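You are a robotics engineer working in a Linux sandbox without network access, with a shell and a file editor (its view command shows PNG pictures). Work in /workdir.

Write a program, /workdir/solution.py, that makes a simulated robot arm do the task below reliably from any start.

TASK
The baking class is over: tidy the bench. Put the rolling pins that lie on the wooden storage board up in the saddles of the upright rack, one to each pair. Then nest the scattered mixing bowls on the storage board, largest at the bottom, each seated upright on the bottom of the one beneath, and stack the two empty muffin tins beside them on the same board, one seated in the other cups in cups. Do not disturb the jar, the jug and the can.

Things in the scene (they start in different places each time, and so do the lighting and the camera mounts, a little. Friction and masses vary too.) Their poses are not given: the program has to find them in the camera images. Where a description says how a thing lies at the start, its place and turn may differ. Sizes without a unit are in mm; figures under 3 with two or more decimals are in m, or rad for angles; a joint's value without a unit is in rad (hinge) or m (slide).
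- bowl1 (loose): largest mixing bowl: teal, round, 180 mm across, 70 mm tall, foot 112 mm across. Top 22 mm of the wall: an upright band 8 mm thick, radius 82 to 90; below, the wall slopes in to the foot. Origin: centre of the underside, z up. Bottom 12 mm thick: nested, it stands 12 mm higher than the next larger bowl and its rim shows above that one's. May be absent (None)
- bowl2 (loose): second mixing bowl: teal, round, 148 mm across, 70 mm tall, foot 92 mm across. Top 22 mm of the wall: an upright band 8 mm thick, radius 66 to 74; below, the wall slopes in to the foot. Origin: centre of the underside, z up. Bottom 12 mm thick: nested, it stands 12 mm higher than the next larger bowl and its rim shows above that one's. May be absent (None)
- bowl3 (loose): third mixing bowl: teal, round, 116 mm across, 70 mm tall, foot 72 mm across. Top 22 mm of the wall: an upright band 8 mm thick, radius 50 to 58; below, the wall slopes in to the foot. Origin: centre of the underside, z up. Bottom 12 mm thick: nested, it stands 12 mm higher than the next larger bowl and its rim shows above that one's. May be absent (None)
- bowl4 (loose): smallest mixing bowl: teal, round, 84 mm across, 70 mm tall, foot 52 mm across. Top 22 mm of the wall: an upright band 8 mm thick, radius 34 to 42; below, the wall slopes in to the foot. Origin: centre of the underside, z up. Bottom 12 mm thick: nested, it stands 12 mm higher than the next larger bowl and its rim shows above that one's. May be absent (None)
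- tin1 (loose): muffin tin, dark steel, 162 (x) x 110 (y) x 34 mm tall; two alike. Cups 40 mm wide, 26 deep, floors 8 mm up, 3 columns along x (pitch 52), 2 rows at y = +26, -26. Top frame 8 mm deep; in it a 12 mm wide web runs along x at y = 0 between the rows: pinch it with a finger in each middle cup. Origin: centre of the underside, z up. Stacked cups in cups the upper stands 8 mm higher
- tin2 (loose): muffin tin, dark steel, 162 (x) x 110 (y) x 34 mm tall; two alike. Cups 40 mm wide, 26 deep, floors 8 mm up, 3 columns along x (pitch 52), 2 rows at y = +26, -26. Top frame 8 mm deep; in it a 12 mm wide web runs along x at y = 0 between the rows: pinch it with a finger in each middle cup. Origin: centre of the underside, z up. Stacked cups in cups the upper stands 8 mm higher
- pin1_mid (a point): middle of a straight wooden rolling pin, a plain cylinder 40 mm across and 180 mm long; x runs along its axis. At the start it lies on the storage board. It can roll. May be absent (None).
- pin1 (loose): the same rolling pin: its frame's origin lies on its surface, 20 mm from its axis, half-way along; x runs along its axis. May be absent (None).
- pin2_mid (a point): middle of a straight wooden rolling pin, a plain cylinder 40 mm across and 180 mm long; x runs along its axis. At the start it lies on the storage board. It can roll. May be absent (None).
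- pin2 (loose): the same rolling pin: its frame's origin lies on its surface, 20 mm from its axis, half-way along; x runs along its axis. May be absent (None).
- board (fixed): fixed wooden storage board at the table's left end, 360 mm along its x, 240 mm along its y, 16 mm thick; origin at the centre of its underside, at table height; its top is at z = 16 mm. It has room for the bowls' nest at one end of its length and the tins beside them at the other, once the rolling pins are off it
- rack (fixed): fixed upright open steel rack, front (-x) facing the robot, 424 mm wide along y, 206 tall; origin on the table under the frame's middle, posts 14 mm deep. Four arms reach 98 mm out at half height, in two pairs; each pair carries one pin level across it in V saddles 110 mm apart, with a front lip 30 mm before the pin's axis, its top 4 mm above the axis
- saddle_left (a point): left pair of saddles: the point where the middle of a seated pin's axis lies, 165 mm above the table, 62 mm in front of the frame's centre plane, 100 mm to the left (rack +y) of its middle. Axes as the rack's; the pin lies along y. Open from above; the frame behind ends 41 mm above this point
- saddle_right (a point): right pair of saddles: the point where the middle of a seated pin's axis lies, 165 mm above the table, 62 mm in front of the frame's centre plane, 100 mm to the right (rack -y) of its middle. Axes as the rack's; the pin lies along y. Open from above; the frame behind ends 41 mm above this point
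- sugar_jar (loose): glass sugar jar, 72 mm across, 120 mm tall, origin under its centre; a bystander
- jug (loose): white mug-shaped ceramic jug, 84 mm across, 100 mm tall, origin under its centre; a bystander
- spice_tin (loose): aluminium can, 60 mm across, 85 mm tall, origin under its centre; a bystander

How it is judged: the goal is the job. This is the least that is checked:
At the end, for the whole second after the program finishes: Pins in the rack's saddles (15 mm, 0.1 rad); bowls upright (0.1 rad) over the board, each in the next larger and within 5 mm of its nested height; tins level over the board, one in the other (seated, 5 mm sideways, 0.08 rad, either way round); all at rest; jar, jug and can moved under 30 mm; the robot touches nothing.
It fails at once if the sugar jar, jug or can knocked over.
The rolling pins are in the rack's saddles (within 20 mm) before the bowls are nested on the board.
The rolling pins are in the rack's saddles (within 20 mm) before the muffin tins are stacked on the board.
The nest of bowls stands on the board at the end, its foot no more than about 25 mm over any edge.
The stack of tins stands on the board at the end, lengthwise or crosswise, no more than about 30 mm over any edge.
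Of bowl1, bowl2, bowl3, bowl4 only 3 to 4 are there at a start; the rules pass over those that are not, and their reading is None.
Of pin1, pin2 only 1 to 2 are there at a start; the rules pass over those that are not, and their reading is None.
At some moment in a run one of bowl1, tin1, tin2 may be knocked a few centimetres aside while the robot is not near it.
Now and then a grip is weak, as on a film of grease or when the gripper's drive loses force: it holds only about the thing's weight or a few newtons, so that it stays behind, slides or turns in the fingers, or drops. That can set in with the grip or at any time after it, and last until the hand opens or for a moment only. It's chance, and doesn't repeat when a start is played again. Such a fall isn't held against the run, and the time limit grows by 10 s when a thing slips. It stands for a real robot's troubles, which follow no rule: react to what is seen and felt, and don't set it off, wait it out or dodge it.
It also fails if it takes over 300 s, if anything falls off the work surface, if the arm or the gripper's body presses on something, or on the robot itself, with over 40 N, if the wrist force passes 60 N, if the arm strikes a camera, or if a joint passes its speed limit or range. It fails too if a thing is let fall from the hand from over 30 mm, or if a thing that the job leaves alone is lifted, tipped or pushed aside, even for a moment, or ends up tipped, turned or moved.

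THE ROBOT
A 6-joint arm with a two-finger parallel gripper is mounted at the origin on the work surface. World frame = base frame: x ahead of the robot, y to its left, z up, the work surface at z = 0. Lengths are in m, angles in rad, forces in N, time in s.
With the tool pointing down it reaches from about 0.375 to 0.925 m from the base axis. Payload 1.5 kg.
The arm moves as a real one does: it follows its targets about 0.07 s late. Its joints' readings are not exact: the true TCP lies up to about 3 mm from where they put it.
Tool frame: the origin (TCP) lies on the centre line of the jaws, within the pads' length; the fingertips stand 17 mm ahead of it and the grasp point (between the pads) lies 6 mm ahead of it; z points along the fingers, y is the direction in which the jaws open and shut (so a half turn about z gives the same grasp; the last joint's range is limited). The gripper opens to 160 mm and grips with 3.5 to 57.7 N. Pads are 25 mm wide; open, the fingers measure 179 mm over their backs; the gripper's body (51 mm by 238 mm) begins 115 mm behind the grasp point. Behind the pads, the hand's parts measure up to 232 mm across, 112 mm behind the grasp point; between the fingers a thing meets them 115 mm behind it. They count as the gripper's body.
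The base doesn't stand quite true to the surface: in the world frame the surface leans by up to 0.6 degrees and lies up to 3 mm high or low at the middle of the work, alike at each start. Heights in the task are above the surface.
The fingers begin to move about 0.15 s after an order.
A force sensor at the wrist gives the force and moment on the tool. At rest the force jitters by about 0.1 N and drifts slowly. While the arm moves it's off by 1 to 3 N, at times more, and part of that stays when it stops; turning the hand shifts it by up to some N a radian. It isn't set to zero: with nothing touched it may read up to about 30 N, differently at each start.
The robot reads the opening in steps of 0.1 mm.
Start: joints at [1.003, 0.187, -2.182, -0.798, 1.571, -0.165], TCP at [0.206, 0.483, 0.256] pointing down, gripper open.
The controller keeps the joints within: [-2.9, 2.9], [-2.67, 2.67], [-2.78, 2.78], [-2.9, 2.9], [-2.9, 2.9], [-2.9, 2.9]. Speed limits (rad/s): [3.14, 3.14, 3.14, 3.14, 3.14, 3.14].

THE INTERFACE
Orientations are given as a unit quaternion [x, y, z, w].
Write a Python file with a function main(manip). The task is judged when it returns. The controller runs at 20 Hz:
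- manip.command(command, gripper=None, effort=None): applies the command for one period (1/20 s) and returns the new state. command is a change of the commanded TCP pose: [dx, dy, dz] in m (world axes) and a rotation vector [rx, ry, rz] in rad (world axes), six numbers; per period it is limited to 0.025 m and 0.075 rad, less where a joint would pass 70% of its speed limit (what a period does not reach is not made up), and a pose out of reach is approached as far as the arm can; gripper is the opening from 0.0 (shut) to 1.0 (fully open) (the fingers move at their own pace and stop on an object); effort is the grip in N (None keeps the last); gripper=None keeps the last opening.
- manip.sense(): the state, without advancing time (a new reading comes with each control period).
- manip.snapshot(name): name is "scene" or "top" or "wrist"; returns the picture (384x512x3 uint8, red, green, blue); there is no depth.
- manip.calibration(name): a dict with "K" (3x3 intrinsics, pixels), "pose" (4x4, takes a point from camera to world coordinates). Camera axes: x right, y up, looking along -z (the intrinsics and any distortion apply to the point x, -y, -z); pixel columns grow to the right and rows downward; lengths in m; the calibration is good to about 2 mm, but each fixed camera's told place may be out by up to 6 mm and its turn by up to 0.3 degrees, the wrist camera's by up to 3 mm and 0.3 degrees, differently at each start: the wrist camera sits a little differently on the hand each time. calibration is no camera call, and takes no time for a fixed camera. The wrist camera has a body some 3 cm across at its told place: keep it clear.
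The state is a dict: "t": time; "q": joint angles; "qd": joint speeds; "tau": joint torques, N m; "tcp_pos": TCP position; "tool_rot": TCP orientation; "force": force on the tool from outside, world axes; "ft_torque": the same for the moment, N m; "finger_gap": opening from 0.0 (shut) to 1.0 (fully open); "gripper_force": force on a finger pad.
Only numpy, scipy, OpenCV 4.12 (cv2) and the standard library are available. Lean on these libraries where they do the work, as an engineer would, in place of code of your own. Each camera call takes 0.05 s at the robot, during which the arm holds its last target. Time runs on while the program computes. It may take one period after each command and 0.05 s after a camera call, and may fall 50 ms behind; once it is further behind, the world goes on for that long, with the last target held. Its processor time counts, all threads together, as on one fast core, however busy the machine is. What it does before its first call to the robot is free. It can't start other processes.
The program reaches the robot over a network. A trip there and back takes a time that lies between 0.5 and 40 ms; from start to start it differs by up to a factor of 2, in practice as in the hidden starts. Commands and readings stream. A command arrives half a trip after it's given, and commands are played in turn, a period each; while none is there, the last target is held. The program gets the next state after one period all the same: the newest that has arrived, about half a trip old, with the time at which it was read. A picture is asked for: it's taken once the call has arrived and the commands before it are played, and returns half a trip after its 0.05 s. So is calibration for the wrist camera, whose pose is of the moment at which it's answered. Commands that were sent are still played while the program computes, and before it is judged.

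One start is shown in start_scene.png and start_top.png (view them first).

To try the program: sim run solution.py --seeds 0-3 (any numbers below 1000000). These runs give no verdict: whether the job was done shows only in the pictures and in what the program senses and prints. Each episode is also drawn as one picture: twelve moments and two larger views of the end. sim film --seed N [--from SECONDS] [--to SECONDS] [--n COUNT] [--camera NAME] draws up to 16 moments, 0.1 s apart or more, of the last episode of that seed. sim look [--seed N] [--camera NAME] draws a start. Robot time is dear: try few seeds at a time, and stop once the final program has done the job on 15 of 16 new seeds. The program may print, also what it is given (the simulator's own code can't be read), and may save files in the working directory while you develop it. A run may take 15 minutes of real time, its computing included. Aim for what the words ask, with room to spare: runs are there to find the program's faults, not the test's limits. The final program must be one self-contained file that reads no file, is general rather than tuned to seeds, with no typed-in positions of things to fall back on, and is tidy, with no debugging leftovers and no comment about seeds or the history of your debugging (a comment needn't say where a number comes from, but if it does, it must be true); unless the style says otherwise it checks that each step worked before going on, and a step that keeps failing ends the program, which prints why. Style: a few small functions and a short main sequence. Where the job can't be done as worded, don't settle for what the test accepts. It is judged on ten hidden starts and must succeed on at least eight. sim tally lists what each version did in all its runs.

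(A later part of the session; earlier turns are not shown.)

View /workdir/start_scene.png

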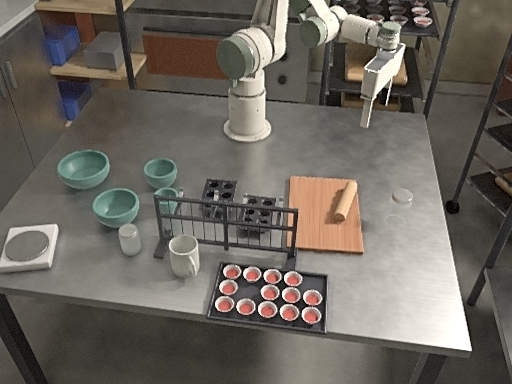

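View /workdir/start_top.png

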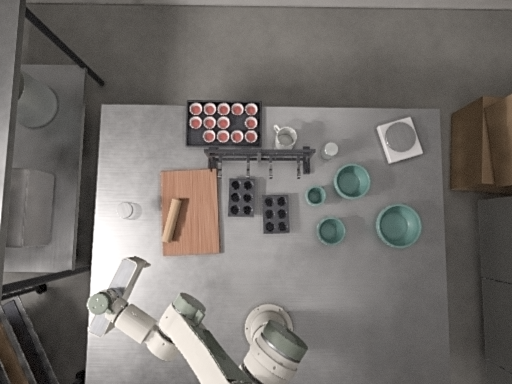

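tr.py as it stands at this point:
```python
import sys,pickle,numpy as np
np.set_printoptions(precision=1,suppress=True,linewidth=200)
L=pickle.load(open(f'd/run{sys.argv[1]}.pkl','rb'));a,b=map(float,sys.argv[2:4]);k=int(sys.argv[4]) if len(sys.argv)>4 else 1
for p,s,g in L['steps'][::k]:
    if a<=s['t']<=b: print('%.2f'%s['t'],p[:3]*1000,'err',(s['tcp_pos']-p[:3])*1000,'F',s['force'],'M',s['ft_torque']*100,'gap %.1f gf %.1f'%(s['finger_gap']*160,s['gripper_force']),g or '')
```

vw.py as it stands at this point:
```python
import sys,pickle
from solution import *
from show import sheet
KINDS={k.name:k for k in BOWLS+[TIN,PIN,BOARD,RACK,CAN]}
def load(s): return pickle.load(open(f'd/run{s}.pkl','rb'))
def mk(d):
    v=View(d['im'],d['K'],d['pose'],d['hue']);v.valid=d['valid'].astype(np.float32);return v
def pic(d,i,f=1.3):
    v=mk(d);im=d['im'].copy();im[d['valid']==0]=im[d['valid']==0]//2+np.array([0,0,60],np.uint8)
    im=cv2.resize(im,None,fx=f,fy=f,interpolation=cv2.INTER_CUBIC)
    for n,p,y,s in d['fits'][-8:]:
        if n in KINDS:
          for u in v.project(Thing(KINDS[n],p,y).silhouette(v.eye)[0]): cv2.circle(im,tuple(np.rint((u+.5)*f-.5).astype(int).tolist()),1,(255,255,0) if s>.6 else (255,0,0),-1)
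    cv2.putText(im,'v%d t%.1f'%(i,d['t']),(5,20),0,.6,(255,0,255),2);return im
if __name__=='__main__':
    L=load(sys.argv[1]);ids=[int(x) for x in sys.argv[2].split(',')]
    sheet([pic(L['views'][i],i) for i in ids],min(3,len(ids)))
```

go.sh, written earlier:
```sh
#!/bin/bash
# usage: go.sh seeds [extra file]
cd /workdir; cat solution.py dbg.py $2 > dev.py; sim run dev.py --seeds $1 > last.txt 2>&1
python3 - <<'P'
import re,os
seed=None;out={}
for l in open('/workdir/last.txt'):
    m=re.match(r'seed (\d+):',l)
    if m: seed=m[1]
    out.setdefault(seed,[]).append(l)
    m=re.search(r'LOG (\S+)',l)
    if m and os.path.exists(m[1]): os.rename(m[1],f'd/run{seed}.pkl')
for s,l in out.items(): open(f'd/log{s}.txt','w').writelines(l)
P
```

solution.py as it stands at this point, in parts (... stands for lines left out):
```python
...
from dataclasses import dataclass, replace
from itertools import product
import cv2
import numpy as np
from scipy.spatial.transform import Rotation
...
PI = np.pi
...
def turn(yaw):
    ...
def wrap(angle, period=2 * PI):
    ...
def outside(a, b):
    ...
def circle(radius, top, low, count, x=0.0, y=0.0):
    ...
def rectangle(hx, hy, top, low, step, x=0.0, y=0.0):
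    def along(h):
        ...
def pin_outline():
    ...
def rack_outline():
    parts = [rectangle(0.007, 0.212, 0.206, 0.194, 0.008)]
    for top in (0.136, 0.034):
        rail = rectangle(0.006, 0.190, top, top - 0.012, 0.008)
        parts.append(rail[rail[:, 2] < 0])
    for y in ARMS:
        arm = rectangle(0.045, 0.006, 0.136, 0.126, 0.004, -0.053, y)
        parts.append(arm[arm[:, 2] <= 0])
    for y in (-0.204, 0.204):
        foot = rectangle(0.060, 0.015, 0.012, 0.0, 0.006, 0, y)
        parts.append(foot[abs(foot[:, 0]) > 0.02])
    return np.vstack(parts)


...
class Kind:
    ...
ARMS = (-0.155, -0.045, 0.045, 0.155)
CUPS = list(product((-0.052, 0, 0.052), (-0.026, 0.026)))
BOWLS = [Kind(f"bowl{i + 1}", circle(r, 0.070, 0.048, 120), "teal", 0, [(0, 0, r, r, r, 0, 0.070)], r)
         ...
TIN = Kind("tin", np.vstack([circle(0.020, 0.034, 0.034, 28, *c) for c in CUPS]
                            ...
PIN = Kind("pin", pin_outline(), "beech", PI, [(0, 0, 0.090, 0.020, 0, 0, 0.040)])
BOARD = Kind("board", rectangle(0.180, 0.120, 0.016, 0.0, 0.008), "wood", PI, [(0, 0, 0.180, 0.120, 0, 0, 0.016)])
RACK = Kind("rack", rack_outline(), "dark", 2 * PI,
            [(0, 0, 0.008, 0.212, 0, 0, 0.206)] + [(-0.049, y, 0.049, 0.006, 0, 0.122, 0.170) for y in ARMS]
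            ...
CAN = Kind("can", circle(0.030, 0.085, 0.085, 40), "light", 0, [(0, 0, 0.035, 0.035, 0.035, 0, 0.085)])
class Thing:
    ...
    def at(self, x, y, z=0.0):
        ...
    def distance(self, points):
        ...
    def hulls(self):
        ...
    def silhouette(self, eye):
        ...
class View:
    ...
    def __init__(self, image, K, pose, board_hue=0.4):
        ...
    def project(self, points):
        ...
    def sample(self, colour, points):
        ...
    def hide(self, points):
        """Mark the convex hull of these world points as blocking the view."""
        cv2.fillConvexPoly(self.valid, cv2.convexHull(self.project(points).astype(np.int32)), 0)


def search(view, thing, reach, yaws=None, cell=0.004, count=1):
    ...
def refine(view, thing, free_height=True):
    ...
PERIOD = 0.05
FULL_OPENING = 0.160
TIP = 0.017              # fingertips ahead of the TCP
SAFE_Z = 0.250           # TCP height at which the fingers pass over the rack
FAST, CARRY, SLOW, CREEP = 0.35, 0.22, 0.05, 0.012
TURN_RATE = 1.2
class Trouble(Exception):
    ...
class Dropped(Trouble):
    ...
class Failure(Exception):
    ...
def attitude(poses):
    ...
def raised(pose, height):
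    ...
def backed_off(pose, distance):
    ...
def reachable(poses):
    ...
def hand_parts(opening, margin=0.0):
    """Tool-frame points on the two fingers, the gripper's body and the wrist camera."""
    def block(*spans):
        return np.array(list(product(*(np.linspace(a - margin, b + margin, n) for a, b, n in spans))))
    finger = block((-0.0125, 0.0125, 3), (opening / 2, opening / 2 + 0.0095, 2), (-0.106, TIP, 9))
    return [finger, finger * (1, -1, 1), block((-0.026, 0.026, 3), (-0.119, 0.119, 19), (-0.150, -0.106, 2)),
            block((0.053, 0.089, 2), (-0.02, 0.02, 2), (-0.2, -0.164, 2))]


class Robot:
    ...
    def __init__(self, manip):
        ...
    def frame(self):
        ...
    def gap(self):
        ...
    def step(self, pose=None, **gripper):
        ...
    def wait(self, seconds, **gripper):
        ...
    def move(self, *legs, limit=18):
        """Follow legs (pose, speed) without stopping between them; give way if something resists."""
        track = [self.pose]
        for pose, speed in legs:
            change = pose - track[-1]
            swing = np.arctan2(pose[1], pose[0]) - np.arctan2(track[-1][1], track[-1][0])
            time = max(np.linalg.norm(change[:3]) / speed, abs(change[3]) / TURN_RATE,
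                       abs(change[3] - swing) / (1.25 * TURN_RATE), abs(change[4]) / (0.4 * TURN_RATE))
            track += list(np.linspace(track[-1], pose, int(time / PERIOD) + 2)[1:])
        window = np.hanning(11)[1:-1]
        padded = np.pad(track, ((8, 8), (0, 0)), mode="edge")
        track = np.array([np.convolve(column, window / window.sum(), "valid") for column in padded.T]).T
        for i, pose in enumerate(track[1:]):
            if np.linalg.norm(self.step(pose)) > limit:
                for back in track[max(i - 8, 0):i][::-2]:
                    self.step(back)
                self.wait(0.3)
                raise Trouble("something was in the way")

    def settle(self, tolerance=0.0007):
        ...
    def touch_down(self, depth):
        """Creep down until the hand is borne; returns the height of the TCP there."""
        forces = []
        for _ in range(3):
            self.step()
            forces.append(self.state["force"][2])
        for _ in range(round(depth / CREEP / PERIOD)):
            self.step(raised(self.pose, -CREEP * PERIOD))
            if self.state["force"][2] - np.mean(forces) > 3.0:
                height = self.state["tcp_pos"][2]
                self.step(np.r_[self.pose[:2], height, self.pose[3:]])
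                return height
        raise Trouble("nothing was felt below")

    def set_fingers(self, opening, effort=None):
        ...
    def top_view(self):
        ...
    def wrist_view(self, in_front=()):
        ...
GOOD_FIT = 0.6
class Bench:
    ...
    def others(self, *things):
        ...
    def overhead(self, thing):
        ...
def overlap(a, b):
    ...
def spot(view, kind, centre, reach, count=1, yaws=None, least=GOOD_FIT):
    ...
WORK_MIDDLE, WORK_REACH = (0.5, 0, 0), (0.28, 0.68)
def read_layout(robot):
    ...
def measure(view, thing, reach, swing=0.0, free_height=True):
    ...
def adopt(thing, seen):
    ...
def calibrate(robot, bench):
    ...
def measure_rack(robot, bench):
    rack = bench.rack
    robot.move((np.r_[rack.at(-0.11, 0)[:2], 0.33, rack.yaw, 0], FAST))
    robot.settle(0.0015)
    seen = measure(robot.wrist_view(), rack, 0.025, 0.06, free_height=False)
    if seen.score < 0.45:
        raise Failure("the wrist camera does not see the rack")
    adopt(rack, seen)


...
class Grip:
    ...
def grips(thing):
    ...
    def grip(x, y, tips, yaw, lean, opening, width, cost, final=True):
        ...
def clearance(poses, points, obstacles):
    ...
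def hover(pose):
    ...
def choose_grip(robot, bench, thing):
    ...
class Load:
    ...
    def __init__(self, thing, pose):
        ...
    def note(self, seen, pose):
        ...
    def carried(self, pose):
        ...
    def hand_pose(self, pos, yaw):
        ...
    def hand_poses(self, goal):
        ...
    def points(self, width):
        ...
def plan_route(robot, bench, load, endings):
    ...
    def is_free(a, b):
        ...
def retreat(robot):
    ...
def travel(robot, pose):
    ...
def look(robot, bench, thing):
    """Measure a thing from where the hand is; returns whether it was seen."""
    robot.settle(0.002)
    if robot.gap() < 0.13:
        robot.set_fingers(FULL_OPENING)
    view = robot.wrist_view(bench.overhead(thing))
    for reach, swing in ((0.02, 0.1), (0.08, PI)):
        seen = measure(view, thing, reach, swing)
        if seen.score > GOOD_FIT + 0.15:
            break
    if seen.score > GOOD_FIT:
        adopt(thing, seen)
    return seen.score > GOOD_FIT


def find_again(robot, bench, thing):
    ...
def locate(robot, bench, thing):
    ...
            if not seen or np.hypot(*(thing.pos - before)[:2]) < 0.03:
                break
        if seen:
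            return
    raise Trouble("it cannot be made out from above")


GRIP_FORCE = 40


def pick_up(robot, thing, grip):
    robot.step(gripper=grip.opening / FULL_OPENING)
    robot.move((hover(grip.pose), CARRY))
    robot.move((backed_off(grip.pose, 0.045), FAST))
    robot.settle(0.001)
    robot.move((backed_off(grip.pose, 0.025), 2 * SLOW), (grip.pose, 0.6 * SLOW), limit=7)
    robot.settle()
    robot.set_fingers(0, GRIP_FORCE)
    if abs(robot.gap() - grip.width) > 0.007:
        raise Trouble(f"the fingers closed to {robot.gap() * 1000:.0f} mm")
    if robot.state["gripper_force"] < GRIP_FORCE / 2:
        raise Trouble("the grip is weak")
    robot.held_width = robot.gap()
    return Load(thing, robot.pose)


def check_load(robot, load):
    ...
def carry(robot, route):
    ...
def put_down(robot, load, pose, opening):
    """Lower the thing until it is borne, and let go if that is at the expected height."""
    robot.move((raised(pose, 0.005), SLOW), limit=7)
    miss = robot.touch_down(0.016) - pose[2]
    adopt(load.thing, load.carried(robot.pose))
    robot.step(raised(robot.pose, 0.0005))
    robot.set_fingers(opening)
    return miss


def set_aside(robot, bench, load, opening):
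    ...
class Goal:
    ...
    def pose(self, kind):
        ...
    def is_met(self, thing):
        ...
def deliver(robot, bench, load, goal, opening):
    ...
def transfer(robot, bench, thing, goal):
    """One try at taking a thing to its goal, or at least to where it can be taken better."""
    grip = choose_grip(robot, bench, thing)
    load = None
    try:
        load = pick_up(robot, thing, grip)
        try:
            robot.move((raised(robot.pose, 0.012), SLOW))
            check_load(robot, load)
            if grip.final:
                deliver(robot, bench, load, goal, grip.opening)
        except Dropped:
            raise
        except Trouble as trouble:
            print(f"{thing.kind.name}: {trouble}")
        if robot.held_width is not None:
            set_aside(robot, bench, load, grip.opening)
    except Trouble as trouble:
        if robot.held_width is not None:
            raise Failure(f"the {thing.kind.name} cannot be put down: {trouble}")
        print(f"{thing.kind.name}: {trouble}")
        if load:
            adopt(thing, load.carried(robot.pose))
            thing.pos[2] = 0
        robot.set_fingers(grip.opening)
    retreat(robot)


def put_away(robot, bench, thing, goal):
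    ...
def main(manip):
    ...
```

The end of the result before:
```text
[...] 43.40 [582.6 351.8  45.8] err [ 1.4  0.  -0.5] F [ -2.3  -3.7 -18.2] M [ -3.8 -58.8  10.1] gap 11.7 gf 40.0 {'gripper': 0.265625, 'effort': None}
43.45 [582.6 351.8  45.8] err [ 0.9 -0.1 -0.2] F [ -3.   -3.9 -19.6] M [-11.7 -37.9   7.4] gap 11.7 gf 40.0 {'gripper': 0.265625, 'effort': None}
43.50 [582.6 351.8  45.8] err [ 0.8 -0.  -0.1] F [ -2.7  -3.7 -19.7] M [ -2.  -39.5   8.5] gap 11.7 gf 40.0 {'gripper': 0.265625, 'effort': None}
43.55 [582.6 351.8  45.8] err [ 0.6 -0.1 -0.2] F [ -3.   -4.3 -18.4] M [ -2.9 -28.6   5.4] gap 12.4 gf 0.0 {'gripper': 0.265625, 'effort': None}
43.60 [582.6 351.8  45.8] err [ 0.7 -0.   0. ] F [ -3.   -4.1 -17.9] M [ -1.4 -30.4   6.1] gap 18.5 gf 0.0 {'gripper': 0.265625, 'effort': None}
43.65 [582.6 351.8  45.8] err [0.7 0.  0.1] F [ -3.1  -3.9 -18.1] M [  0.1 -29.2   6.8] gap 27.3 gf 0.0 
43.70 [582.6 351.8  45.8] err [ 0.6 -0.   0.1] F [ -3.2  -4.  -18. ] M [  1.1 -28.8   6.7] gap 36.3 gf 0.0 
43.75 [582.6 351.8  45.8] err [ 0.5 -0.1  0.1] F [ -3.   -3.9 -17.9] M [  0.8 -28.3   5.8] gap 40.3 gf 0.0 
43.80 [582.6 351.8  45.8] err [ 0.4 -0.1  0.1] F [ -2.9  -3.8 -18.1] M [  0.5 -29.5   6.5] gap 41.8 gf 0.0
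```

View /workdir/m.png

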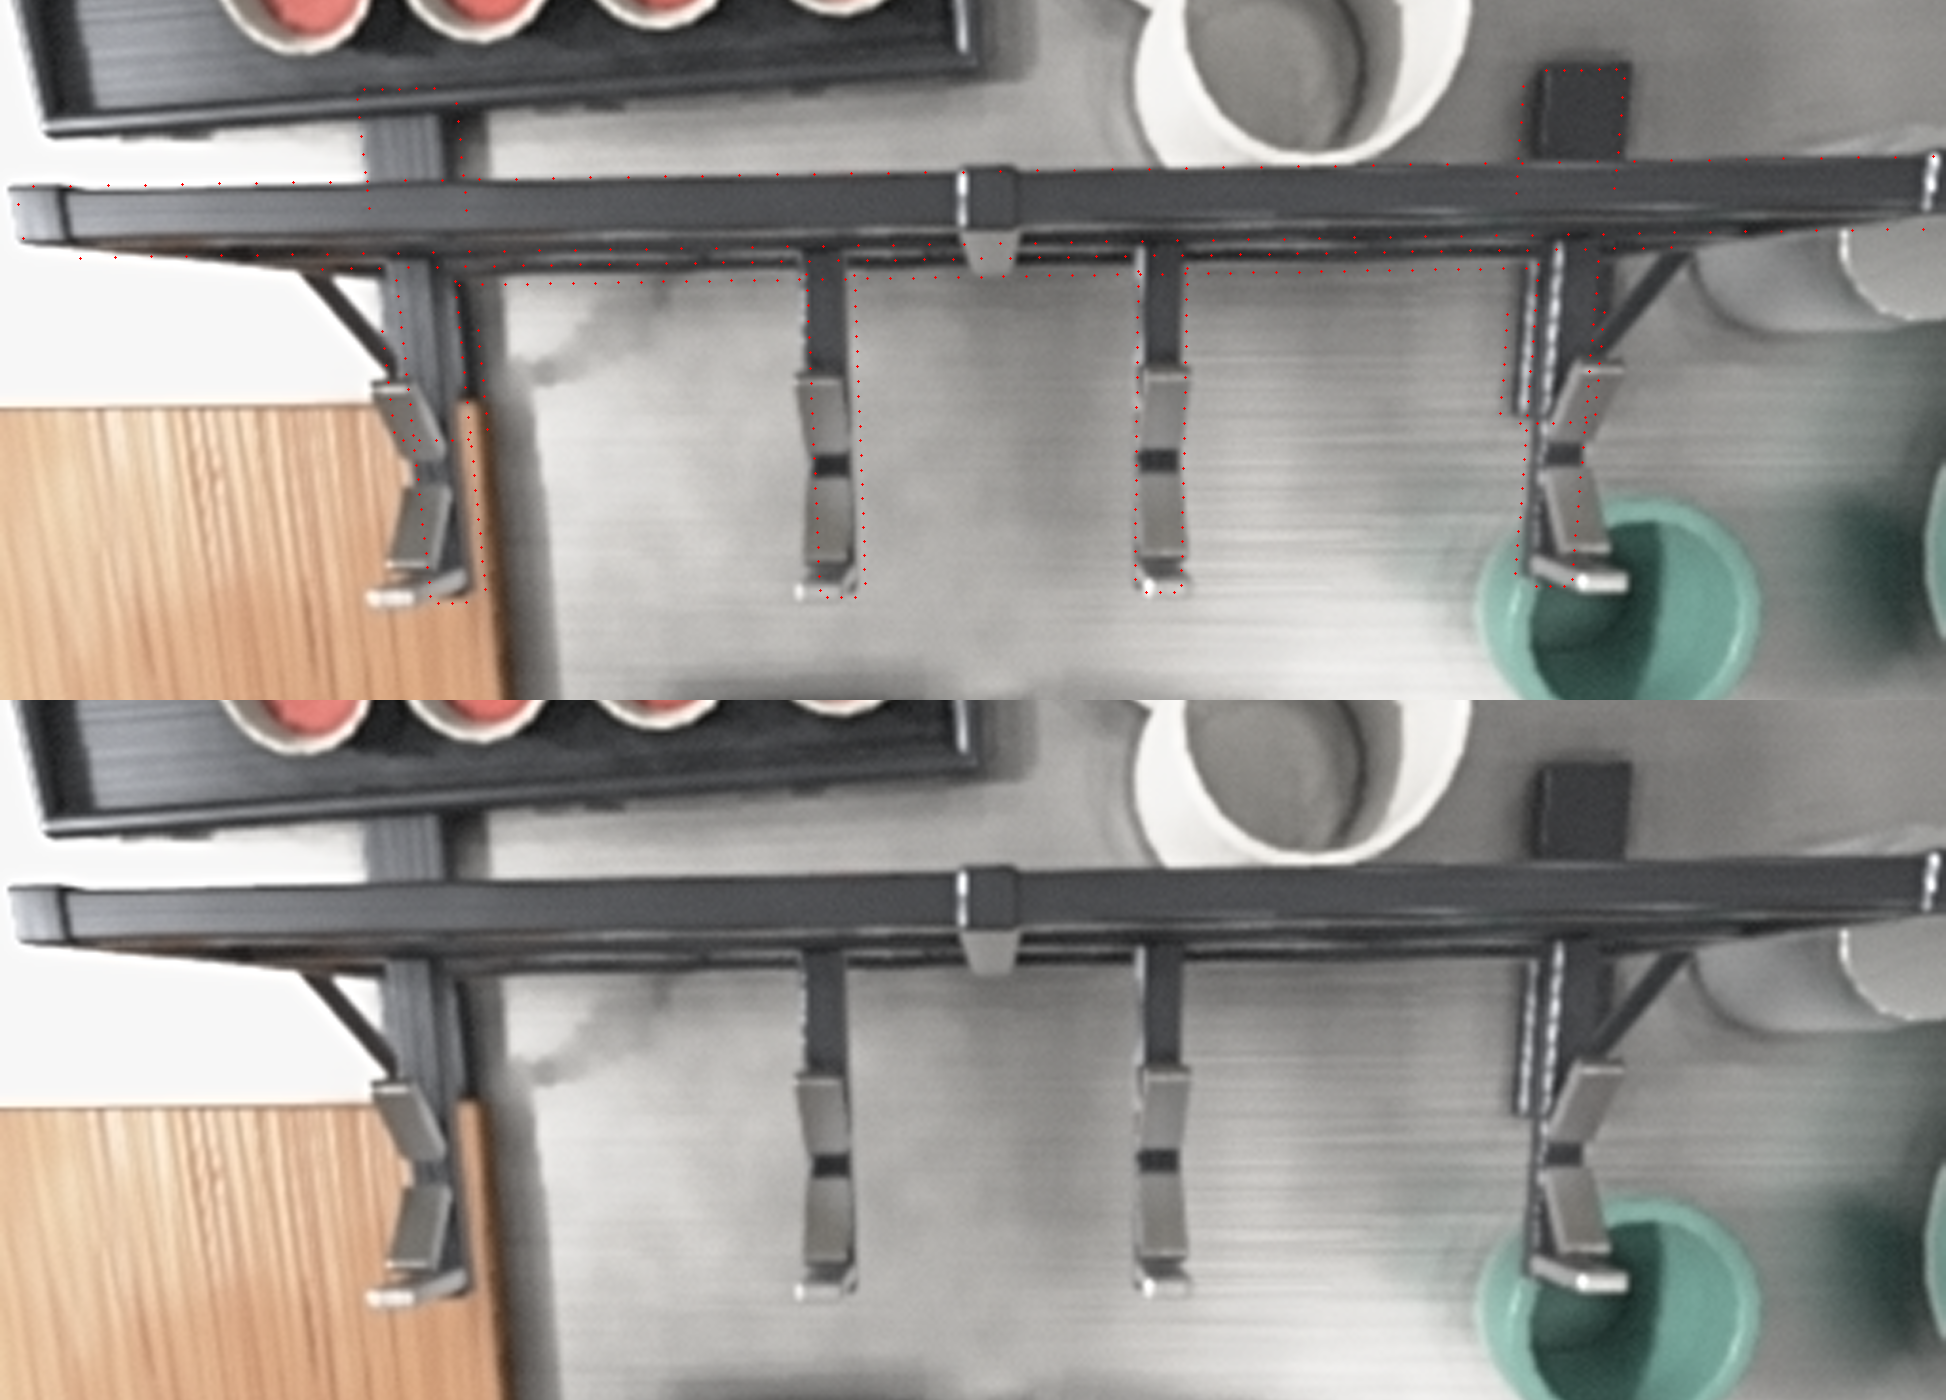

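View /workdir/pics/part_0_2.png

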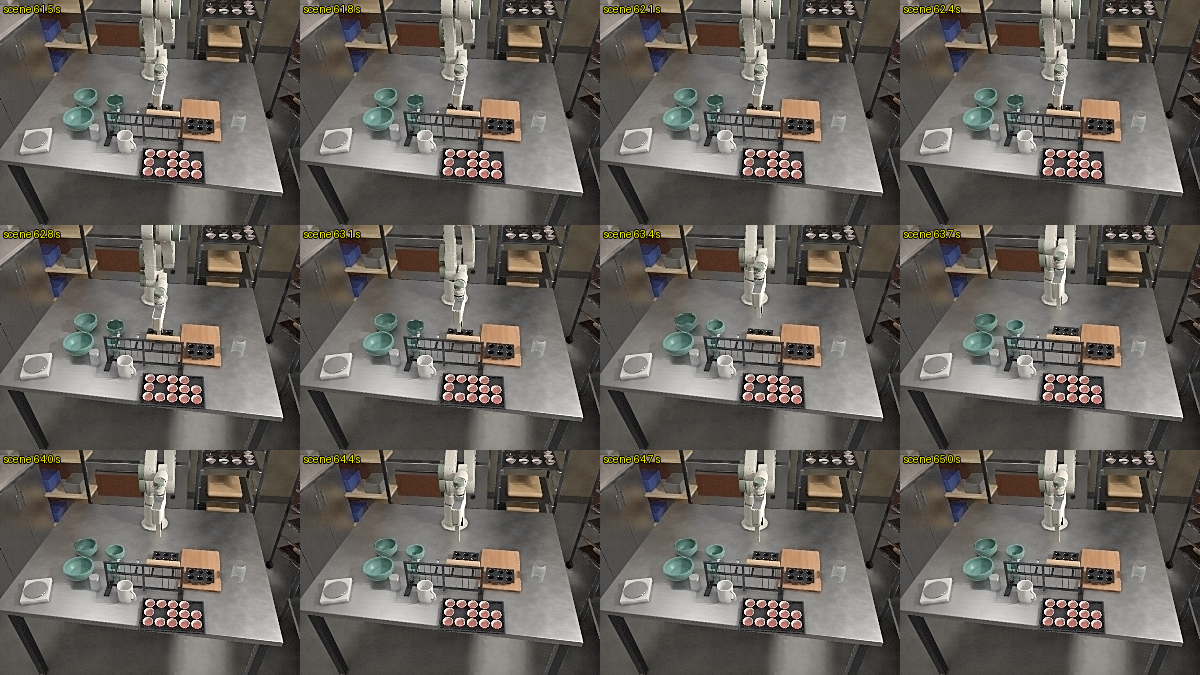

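```bash
cd /workdir; cat > ed.py <<'E'
def edit(*pairs,f='solution.py'):
    s=open(f).read()
    for a,b in pairs:
        assert s.count(a)==1,(s.count(a),a)
        s=s.replace(a,b)
    open(f,'w').write(s)
E
python3 - <<'E'
from ed import edit
edit(('''        cv2.fillConvexPoly(self.valid, cv2.convexHull(self.project(points).astype(np.int32)), 0)
''','''        ahead = points[(self.eye - points) @ self.rot[:, 2] > 0.01]
        if len(ahead):
            cv2.fillConvexPoly(self.valid, cv2.convexHull(self.project(ahead).astype(np.int32)), 0)
'''),
('''    def block(*spans):
        return np.array(list(product(*(np.linspace(a - margin, b + margin, n) for a, b, n in spans))))
    finger = block((-0.0125, 0.0125, 3), (opening / 2, opening / 2 + 0.0095, 2), (-0.106, TIP, 9))
''','''    def block(*spans, extra=0.0):
        return np.array(list(product(*(np.linspace(a - extra, b + extra, n) for a, b, n in spans))))
    finger = block((-0.0125, 0.0125, 3), (opening / 2, opening / 2 + 0.0095, 2), (-0.106, TIP, 9), extra=margin)
'''),
('''                for back in track[max(i - 8, 0):i][::-2]:
                    self.step(back)
''','''                for back in (4, 6, 8):
                    self.step(track[max(i - back, 0)])
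'''),
('''                self.step(np.r_[self.pose[:2], height, self.pose[3:]])
''','''                self.step(np.r_[self.pose[:2], height + 0.0007, self.pose[3:]])
'''),
('''    robot.step(raised(robot.pose, 0.0005))
''',''),
('''    for reach, swing in ((0.02, 0.1), (0.08, PI)):
        seen = measure(view, thing, reach, swing)
''','''    for swing in (0.15, PI):
        seen = measure(view, thing, 0.07, swing)
'''),
('''GRIP_FORCE = 40


def pick_up(robot, thing, grip):
    robot.step(gripper=grip.opening / FULL_OPENING)
    robot.move((hover(grip.pose), CARRY))
    robot.move((backed_off(grip.pose, 0.045), FAST))
    robot.settle(0.001)
    robot.move((backed_off(grip.pose, 0.025), 2 * SLOW), (grip.pose, 0.6 * SLOW), limit=7)
    robot.settle()
    robot.set_fingers(0, GRIP_FORCE)
''','''def pick_up(robot, bench, thing, grip):
    """Come close, make sure the thing is still there, and grip it."""
    robot.step(gripper=grip.opening / FULL_OPENING)
    robot.move((hover(grip.pose), CARRY))
    robot.move((backed_off(grip.pose, 0.042), 0.25))
    robot.settle(0.001)
    seen = refine(robot.wrist_view(bench.overhead(thing)), thing)
    shift = seen.pos - thing.pos
    if seen.score < GOOD_FIT or np.hypot(*shift[:2]) > 0.005:
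        raise Trouble("it is not where it was")
    adopt(thing, seen)
    pose = grip.pose + np.r_[shift, 0, 0]
    robot.move((backed_off(pose, 0.030), SLOW), (pose, 0.6 * SLOW), limit=6)
    robot.settle()
    force = 45 if thing.kind is BOWLS[0] else 28
    robot.set_fingers(0, force)
'''),
('GRIP_FORCE / 2','force / 2'),
('load = pick_up(robot, thing, grip)','load = pick_up(robot, bench, thing, grip)'),
('''    robot.move((raised(pose, 0.005), SLOW), limit=7)
''','''    robot.move((raised(pose, min(0.030, robot.pose[2] - pose[2])), SLOW), (raised(pose, 0.004), 0.6 * SLOW), limit=6)
'''),
('''    seen = measure(robot.wrist_view(), rack, 0.025, 0.06, free_height=False)
    if seen.score < 0.45:''','''    seen = measure(robot.wrist_view(), rack, 0.025, 0.06)
    if seen.score < 0.4:'''),
("arm = rectangle(0.045, 0.006, 0.136, 0.126, 0.004, -0.053, y)","arm = rectangle(0.045, 0.006, 0.140, 0.130, 0.004, -0.053, y)"),
("foot = rectangle(0.060, 0.015, 0.012, 0.0, 0.006, 0, y)","foot = rectangle(0.060, 0.014, 0.012, 0.0, 0.006, 0, y)"),
("""    for y in (-0.204, 0.204):
        foot""","""    for y in (-0.205, 0.205):
        foot"""),
("for top in (0.136, 0.034):","for top in (0.140, 0.040):"),
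)
E
./go.sh 1-2; cat last.txt
```

```text
seed 1: ran (15.44 s, 1.42 s of it while the program computed)
  peaks (forces smoothed over 0.04 s; joint_speed as a share of its limit): {'wrist_N': 18.83, 'joint_speed': 0.4}
  printed:
       0.0    v0 board [477.8 371.5   0. ] yaw 0.108 s 1.00 d [ 1.8 -0.5  0. ]
       0.0    v0 rack [697.1  47.8   0. ] yaw -0.007 s 0.69 d [ 1.1 -0.2  0. ]
       0.0    v1 pin [500.9 383.   16. ] yaw 0.468 s 1.00 d [-0.9 -0.5  0. ]
       0.0    v1 tin [458.2 -54.1   0. ] yaw 1.939 s 0.89 d [-2.5 -1.6  0. ]
       0.0    v1 tin [588.1  -6.4   0. ] yaw 1.713 s 0.90 d [-0.7 -1.8  0. ]
       0.0    v1 bowl1 [ 632.8 -285.9    0. ] yaw 0.000 s 1.00 d [ 0.8 -1.9  0. ]
       0.0    v1 bowl2 [ 496.7 -433.1    0. ] yaw 0.000 s 1.00 d [ 0.7 -1.1  0. ]
       0.0    v1 bowl3 [ 350.4 -229.1    0. ] yaw 0.000 s 1.00 d [-1.6 -1.1  0. ]
       0.0    v1 bowl4 [ 481.4 -227.7    0. ] yaw 0.000 s 1.00 d [1.4 0.3 0. ]
       0.0 read_layout ['can [ 708.3 -490.4    0. ] yaw 0.000 s 0.66'] cpu 2.56
       4.2    v2 board [486.1 363.5  -5.7] yaw 0.119 s 1.00 d [ 2.3  0.9 -5.7]
       7.6    v3 board [488.9 366.8  -6. ] yaw 0.120 s 1.00 d [-0.9  1.3 -6. ]
      12.6 calibrate mount [  72.4   -3.6 -184.5] board board [487.5 365.1  -3.1] yaw 0.119 s 1.00 cpu 0.25
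      14.1    v4 rack [699.3  42.3   3.9] yaw 0.009 s 0.36 d [-0.8  0.4  3.9]
      14.1 Stopped: the wrist camera does not see the rack
      14.1 LOG d/r_225498498900.pkl
seed 2: ran (72.33 s, 2.09 s of it while the program computed)
  peaks (forces smoothed over 0.04 s; joint_speed as a share of its limit): {'wrist_N': 21.12, 'joint_speed': 0.47}
  printed:
       0.0    v0 board [489.1 349.7   0. ] yaw -0.002 s 1.00 d [1.1 1.7 0. ]
       0.0    v0 rack [721.5  44.2   0. ] yaw 0.006 s 0.71 d [1.5 4.2 0. ]
       0.0    v1 pin [418.  328.3  16. ] yaw 0.315 s 0.99 d [ 0.9 -1.4  0. ]
       0.0    v1 tin [475.2 123.5   0. ] yaw 0.009 s 0.84 d [ 1.3 -1.3  0. ]
       0.0    v1 tin [468.7 -29.4   0. ] yaw 3.052 s 0.94 d [-1.2 -2.2  0. ]
       0.0    v1 bowl1 [ 627.  -368.9    0. ] yaw 0.000 s 1.00 d [ 3.  -0.9  0. ]
       0.0    v1 bowl2 [ 412.8 -396.     0. ] yaw 0.000 s 1.00 d [ 0.8 -4.   0. ]
       0.0    v1 bowl3 [ 445. -188.    0.] yaw 0.000 s 1.00 d [ 1. -0.  0.]
       0.0    v1 bowl4 [ 597.8 -167.1    0. ] yaw 0.000 s 1.00 d [1.8 0.9 0. ]
       0.0 read_layout ['can [ 718.  -237.6    0. ] yaw 0.000 s 0.79'] cpu 2.50
       4.3    v2 board [487.7 349.4  -6. ] yaw 0.008 s 1.00 d [ 1.5 -0.3 -6. ]
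       7.6    v3 board [483.2 353.1  -6.9] yaw 0.008 s 1.00 d [ 0.1  0.4 -6.9]
      12.5 calibrate mount [  72.8   -7.4 -185.3] board board [485.4 351.2  -2.9] yaw 0.008 s 1.00 cpu 0.30
      14.1    v4 rack [714.1  47.5   4.4] yaw 0.019 s 0.58 d [1.6 0.4 4.4]
      14.1 choose_grip pin [418.  328.3  39. ] yaw 0.31 lean 0.00 open 66 cost 0.10 cpu 0.00
      15.8    v5 pin [415.9 326.8  14.5] yaw 0.317 s 1.00 d [ 0.8  1.5 -1.5]
      15.8 choose_grip pin [415.9 326.8  37.5] yaw 0.32 lean 0.00 open 66 cost 0.04 cpu 0.00
      18.8    v6 pin [414.3 327.3  14.7] yaw 0.318 s 0.98 d [-1.6  0.5  0.2]
      22.2 pick_up gap 39.4 F 28.0 cpu 0.13
      23.1    v7 pin [413.7 328.1  27.2] yaw 0.324 s 0.83 d [-0.6  0.7  0.2]
      23.1 plan_route [[414, 327, 213, 18], [651, 147, 213, 91], [651, 147, 214, 91]] cpu 0.06
      26.6    v8 pin [649.9 146.4 194.8] yaw 1.579 s 0.80 d [-0.2  0.1  3.6]
      30.3 put_down miss -3.5 cpu 0.05
      32.5    v9 pin [652.1 147.1 147.3] yaw 1.589 s 0.98 d [-1.2  0.7  0.7]
      32.5 choose_grip tin [475.2 123.5  31. ] yaw 0.01 lean 0.00 open 42 cost 0.34 cpu 0.00
      32.5 choose_grip tin [468.7 -29.4  31. ] yaw -0.09 lean -0.00 open 42 cost 0.34 cpu 0.01
      32.5 choose_grip tin [468.7 -29.4  31. ] yaw -0.09 lean -0.00 open 42 cost 0.34 cpu 0.00
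      34.7    v10 tin [464.7 -28.6   0.5] yaw 3.065 s 0.93 d [-0.9 -2.2  0.5]
      34.7 choose_grip tin [464.7 -28.6  31.5] yaw -0.08 lean -0.00 open 42 cost 0.00 cpu 0.00
      37.1    v11 tin [464.8 -27.6   1.2] yaw 3.063 s 0.95 d [0.1 1.  0.7]
      39.4 pick_up gap 11.8 F 28.0 cpu 0.09
      40.2    v12 tin [465.2 -26.7  13.5] yaw 3.061 s 0.96 d [ 0.2  1.  -0.1]
      40.2 plan_route [[465, -28, 83, -4], [540, 300, 83, -4], [582, 352, 83, -89], [582, 352, 62, -89]] cpu 0.36
      45.0    v13 tin [583.6 352.2  31.2] yaw 1.581 s 0.96 d [-0.1  0.   0. ]
      47.6 put_down miss 2.0 cpu 0.03
      50.0    v14 tin [583.8 352.9  11.5] yaw 1.579 s 0.94 d [ 0.4 -2.1 -4.2]
      50.0 choose_grip tin [475.2 123.5  31. ] yaw 0.01 lean 0.00 open 42 cost 0.34 cpu 0.00
      52.2    v15 tin [471.1 124.8  -0.9] yaw 0.024 s 0.92 d [-1.  -1.7 -0.9]
      52.2 choose_grip tin [471.1 124.8  30.1] yaw 0.02 lean 0.00 open 42 cost 0.03 cpu 0.00
      55.1    v16 tin [471.2 125.9   0.4] yaw 0.024 s 0.95 d [0.1 1.1 1.3]
      58.6 pick_up gap 11.8 F 28.0 cpu 0.12
      59.4    v17 tin [471.2 126.9  12.5] yaw 0.019 s 0.97 d [-0.2  0.9 -0.3]
      59.4 plan_route [[471, 126, 63, 1], [460, 300, 63, -89], [458, 351, 63, -89], [458, 351, 92, -89]] cpu 0.11
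      62.8    v18 tin [458.5 351.1  60.3] yaw -1.561 s 0.87 d [ 0.2 -0.   0.2]
      63.0    v19 tin [585.9 354.2  11.5] yaw 1.582 s 0.81 d [ 2.1 -1.7  0. ]
      66.2 tin: something was in the way
      66.2 plan_route [[583, 353, 121, -89], [459, 100, 121, -89], [459, 100, 63, -89]] cpu 0.60
      71.0 Stopped: the tin cannot be put down: something was in the way
      71.0 LOG d/r_225550655306.pkl
seed 1 drawn, picture: /workdir/pics/film_35_1.png
seed 2 drawn, picture: /workdir/pics/film_35_2.png
2 run
```

```bash
cd /workdir; python3 tr.py 2 64.6 66.3; python3 tr.py 2 69.5 71; python3 -c "
from vw import *
L=load(2);M=load(1)
sheet([pic(M['views'][4],4,1.9),pic(L['views'][4],4,1.9),pic(L['views'][14],14,1.9),pic(L['views'][19],19,1.9)],2)"
```

View /workdir/m.png

```text
64.61 [582.6 352.8  91.3] err [-0.3 -0.3 -0.1] F [ -3.2  -3.9 -20.6] M [ -0.8 -29.5   5.8] gap 11.8 gf 28.0 
64.66 [582.6 352.8  90.8] err [-0.4 -0.2  0.4] F [ -3.   -4.  -20.7] M [  0.2 -30.2   6.3] gap 11.8 gf 28.0 
64.71 [582.6 352.8  89.9] err [-0.4 -0.2  1.3] F [ -3.1  -3.9 -20.6] M [ -0.6 -29.9   6.3] gap 11.8 gf 28.0 
64.76 [582.6 352.8  88.6] err [-0.3 -0.1  2.6] F [ -3.2  -4.1 -20.2] M [ -1.7 -27.4   7.1] gap 11.8 gf 28.0 
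64.81 [582.6 352.8  86.9] err [-0.   0.1  3.9] F [ -3.   -3.6 -19.9] M [ -0.3 -30.2   5.6] gap 11.8 gf 28.0 
64.86 [582.6 352.8  84.9] err [0.2 0.2 4.8] F [ -2.9  -3.7 -19.7] M [  0.9 -30.7   7. ] gap 11.8 gf 28.0 
64.91 [582.6 352.8  83. ] err [0.2 0.2 4.9] F [ -2.9  -4.  -20. ] M [  0.4 -31.3   7.3] gap 11.8 gf 28.0 
64.96 [582.6 352.8  81.1] err [0.  0.1 4.4] F [ -3.3  -4.1 -20.5] M [ -0.1 -29.3   6.1] gap 11.8 gf 28.0 
65.01 [582.6 352.8  79.3] err [-0.2 -0.   3.6] F [ -3.4  -4.  -20.7] M [ -0.6 -29.4   6.1] gap 11.8 gf 28.0 
65.06 [582.6 352.8  77.7] err [-0.3 -0.1  2.9] F [ -3.   -4.  -20.8] M [  0.3 -29.5   6.2] gap 11.8 gf 28.0 
65.11 [582.6 352.8  76.2] err [-0.4 -0.1  2.5] F [ -3.   -3.9 -21.1] M [ -0.8 -30.    5.5] gap 11.8 gf 28.0 
65.16 [582.6 352.8  74.7] err [-0.3 -0.1  2.4] F [ -3.4  -3.9 -20.5] M [ -0.6 -30.1   7. ] gap 11.8 gf 28.0 
65.21 [582.6 352.8  73.3] err [-0.3 -0.   2.4] F [ -3.4  -3.6 -20.7] M [ -0.5 -29.8   5.8] gap 11.8 gf 28.0 
65.26 [582.6 352.8  71.8] err [-0.2 -0.   2.6] F [ -3.2  -3.9 -20.6] M [ -0.5 -30.9   6.4] gap 11.8 gf 28.0 
65.31 [582.6 352.8  70.4] err [-0.1 -0.   2.7] F [ -3.3  -3.7 -20.4] M [ -1.  -29.6   6.3] gap 11.8 gf 28.0 
65.36 [582.6 352.8  69. ] err [-0.1  0.   2.7] F [ -3.4  -3.9 -20.4] M [  0.  -29.9   5.5] gap 11.8 gf 28.0 
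65.41 [582.6 352.8  67.5] err [-0.1  0.   2.8] F [ -3.2  -3.9 -20.6] M [ -0.9 -29.3   6.7] gap 11.8 gf 28.0 
65.46 [582.6 352.8  66.1] err [-0.1  0.   2.8] F [ -2.9  -4.2 -20.7] M [  0.3 -30.    5.6] gap 11.8 gf 28.0 
65.51 [582.6 352.8  64.6] err [-0.1  0.   2.8] F [ -3.3  -3.9 -20.6] M [ -0.8 -30.3   7.2] gap 11.8 gf 28.0 
65.56 [582.6 352.8  63.2] err [-0.   0.1  2.8] F [ -3.5  -4.  -20.5] M [  0.5 -30.2   6.8] gap 11.8 gf 28.0 
65.61 [582.6 352.8  61.7] err [-0.   0.1  2.8] F [ -3.2  -4.  -20.4] M [ -0.1 -29.7   6.4] gap 11.8 gf 28.0 
65.66 [582.6 352.8  60.3] err [-0.   0.   2.8] F [ -3.3  -3.9 -20.5] M [ -0.4 -30.2   6.7] gap 11.8 gf 28.0 
65.71 [582.6 352.8  58.9] err [0.  0.1 2.9] F [ -4.6  -4.5 -17.1] M [-17.6  13.6   7.7] gap 11.8 gf 28.0 
65.76 [582.6 352.8  57.6] err [0.5 0.4 3.5] F [ -5.7  -5.1 -12.8] M [-28.8  45.    6.6] gap 11.8 gf 28.0 
65.81 [582.6 352.8  64.6] err [ 1.5  0.9 -3.8] F [ -5.6  -4.9 -10.9] M [-25.6  37.9   7.3] gap 11.8 gf 28.0 
65.86 [582.6 352.8  67.5] err [ 1.7  1.  -7.1] F [ -0.1  -1.7 -15.1] M [ 49.3 -99.5   7. ] gap 11.8 gf 28.0 
65.91 [582.6 352.8  70.4] err [-0.8 -0.7 -9.5] F [ -3.5  -5.2 -25. ] M [-15.1 -24.4   5.7] gap 11.8 gf 28.0 
65.96 [582.6 352.8  70.4] err [-2.5 -1.2 -6.8] F [ -4.1  -4.8 -25.5] M [-18.9  -3.3   6.3] gap 11.8 gf 28.0 
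66.01 [582.6 352.8  70.4] err [-1.   0.  -1.8] F [ -3.7  -3.8 -22.7] M [  6.2 -10.    5.7] gap 11.8 gf 28.0 
66.06 [582.6 352.8  70.4] err [1.4 0.8 2. ] F [ -1.2  -3.3 -20.4] M [  7.5 -62.2   6.9] gap 11.8 gf 28.0 
66.11 [582.6 352.8  70.4] err [1.3 0.5 2. ] F [ -2.5  -3.4 -22.1] M [  5.6 -42.1   6. ] gap 11.8 gf 28.0 
66.16 [582.6 352.8  70.4] err [-0.2 -0.1  0.1] F [ -3.3  -4.4 -25. ] M [-10.5 -19.4   6.6] gap 11.8 gf 28.0 
66.21 [582.6 352.8  70.4] err [-0.9 -0.1 -0.5] F [ -3.8  -4.  -24.4] M [ -0.2 -16.8   6.5] gap 11.8 gf 28.0 
69.54 [458.9  99.9  64. ] err [-0.5  0.   4.1] F [ -3.2  -4.  -25.5] M [  0.6 -29.6   7.1] gap 11.8 gf 28.0 
69.59 [458.9  99.9  63.2] err [-1.3 -0.   0.2] F [ -3.2  -4.1 -25.2] M [ -3.4 -27.    6.9] gap 11.8 gf 28.0 
69.64 [458.9  99.9  63. ] err [-1.5  0.  -1.8] F [ -3.8  -3.9 -25. ] M [  1.4 -23.5   6.7] gap 11.8 gf 28.0 
69.69 [458.9  99.9  63. ] err [-0.9  0.1 -1.8] F [ -3.7  -3.9 -24.1] M [ -1.8 -26.1   6.2] gap 11.8 gf 28.0 
69.74 [458.9  99.9  62.8] err [ 0.3  0.1 -0.5] F [ -2.8  -4.1 -22.5] M [ -0.3 -35.1   5.8] gap 11.8 gf 28.0 
69.79 [458.9  99.9  62.4] err [1.  0.2 0.7] F [ -2.7  -3.8 -22.7] M [  1.  -35.9   6.8] gap 11.8 gf 28.0 
69.84 [458.9  99.9  61.7] err [1.1 0.1 1.8] F [ -3.2  -4.1 -23. ] M [ -2.9 -26.6   6.5] gap 11.8 gf 28.0 
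69.89 [458.9  99.9  60.8] err [1.3 0.2 2.8] F [ -3.   -3.9 -23.6] M [  1.9 -28.6   6.6] gap 11.8 gf 28.0 
69.94 [458.9  99.9  59.5] err [1.6 0.1 3.9] F [ -3.4  -4.1 -22.7] M [ -3.1 -29.7   6.1] gap 11.8 gf 28.0 
69.99 [458.9  99.9  58.1] err [1.8 0.1 4.4] F [ -2.8  -3.7 -22.6] M [  2.1 -36.    6.8] gap 11.8 gf 28.0 
70.04 [458.9  99.9  56.7] err [1.2 0.  4.3] F [ -3.4  -4.2 -23.1] M [ -3.9 -28.    6.8] gap 11.8 gf 28.0 
70.09 [458.9  99.9  55.2] err [0.7 0.1 3.8] F [ -3.3  -3.5 -23.5] M [  0.2 -28.1   6.4] gap 11.8 gf 28.0 
70.14 [458.9  99.9  53.8] err [0.2 0.  3.3] F [ -3.3  -3.7 -23.1] M [ -1.  -30.1   7.5] gap 11.8 gf 28.0 
70.19 [458.9  99.9  52.3] err [-0.2  0.   2.9] F [ -3.4  -3.4 -23.2] M [ -0.8 -29.3   6.5] gap 11.8 gf 28.0 
70.24 [458.9  99.9  50.9] err [-0.5  0.   2.7] F [ -3.5  -3.7 -23.3] M [ -0.8 -27.    6.7] gap 11.8 gf 28.0 
70.29 [458.9  99.9  49.4] err [-0.6  0.   2.6] F [ -3.2  -3.6 -23.2] M [ -0.6 -27.6   5.9] gap 11.8 gf 28.0 
70.34 [458.9  99.9  48. ] err [-0.4 -0.   2.6] F [ -3.   -3.8 -23.1] M [ -1.1 -29.1   5.9] gap 11.8 gf 28.0 
70.39 [458.9  99.9  46.6] err [-0.2  0.   2.7] F [ -2.9  -3.7 -22.9] M [ -0.1 -30.8   5.9] gap 11.8 gf 28.0 
70.44 [458.9  99.9  45.1] err [-0.1  0.   2.7] F [ -3.1  -3.9 -22.9] M [  0.2 -30.5   6.8] gap 11.8 gf 28.0 
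70.49 [458.9  99.9  43.7] err [-0.1 -0.   2.7] F [ -3.1  -3.9 -23.4] M [ -0.9 -30.2   6.9] gap 11.8 gf 28.0 
70.54 [458.9  99.9  42.2] err [0.6 0.  3.6] F [ -6.1  -3.8 -11.7] M [-2.1 37.   7.2] gap 11.8 gf 28.0 
70.59 [458.9  99.9  49.4] err [ 2.2  0.1 -3.9] F [-5.9 -4.  -7.1] M [-2.7 43.8  6.3] gap 11.8 gf 28.0 
70.64 [458.9  99.9  52.3] err [ 2.4  0.1 -7.4] F [ -0.1  -3.4 -11.8] M [  18.8 -110.2    7. ] gap 11.8 gf 28.0 
70.69 [458.9  99.9  55.2] err [-0.5 -0.6 -9.1] F [ -4.7  -5.9 -25.6] M [-23.4  -5.6   6.6] gap 11.8 gf 28.0 
70.74 [458.9  99.9  55.2] err [-1.4  0.1 -5. ] F [ -4.7  -3.9 -24.4] M [5.3 5.3 7.4] gap 11.8 gf 28.0 
70.79 [458.9  99.9  55.2] err [0.9 0.5 0.1] F [ -3.4  -3.  -20.9] M [ 12.5 -28.6   6.5] gap 11.8 gf 28.0 
70.84 [458.9  99.9  55.2] err [ 2.8 -0.   2.7] F [ -1.2  -4.8 -20.2] M [-12.5 -57.6   6. ] gap 11.8 gf 28.0 
70.89 [458.9  99.9  55.2] err [1.9 0.2 2. ] F [ -2.5  -3.8 -22.7] M [  7.4 -42.7   6.4] gap 11.8 gf 28.0 
70.94 [458.9  99.9  55.2] err [0.1 0.  0.6] F [ -4.6  -4.5 -24.2] M [-5.3 -7.3  6.1] gap 11.8 gf 28.0 
70.99 [458.9  99.9  55.2] err [-0.   0.1  0.2] F [ -3.   -3.8 -23.6] M [  3.5 -30.1   4.9] gap 11.8 gf 28.0
```

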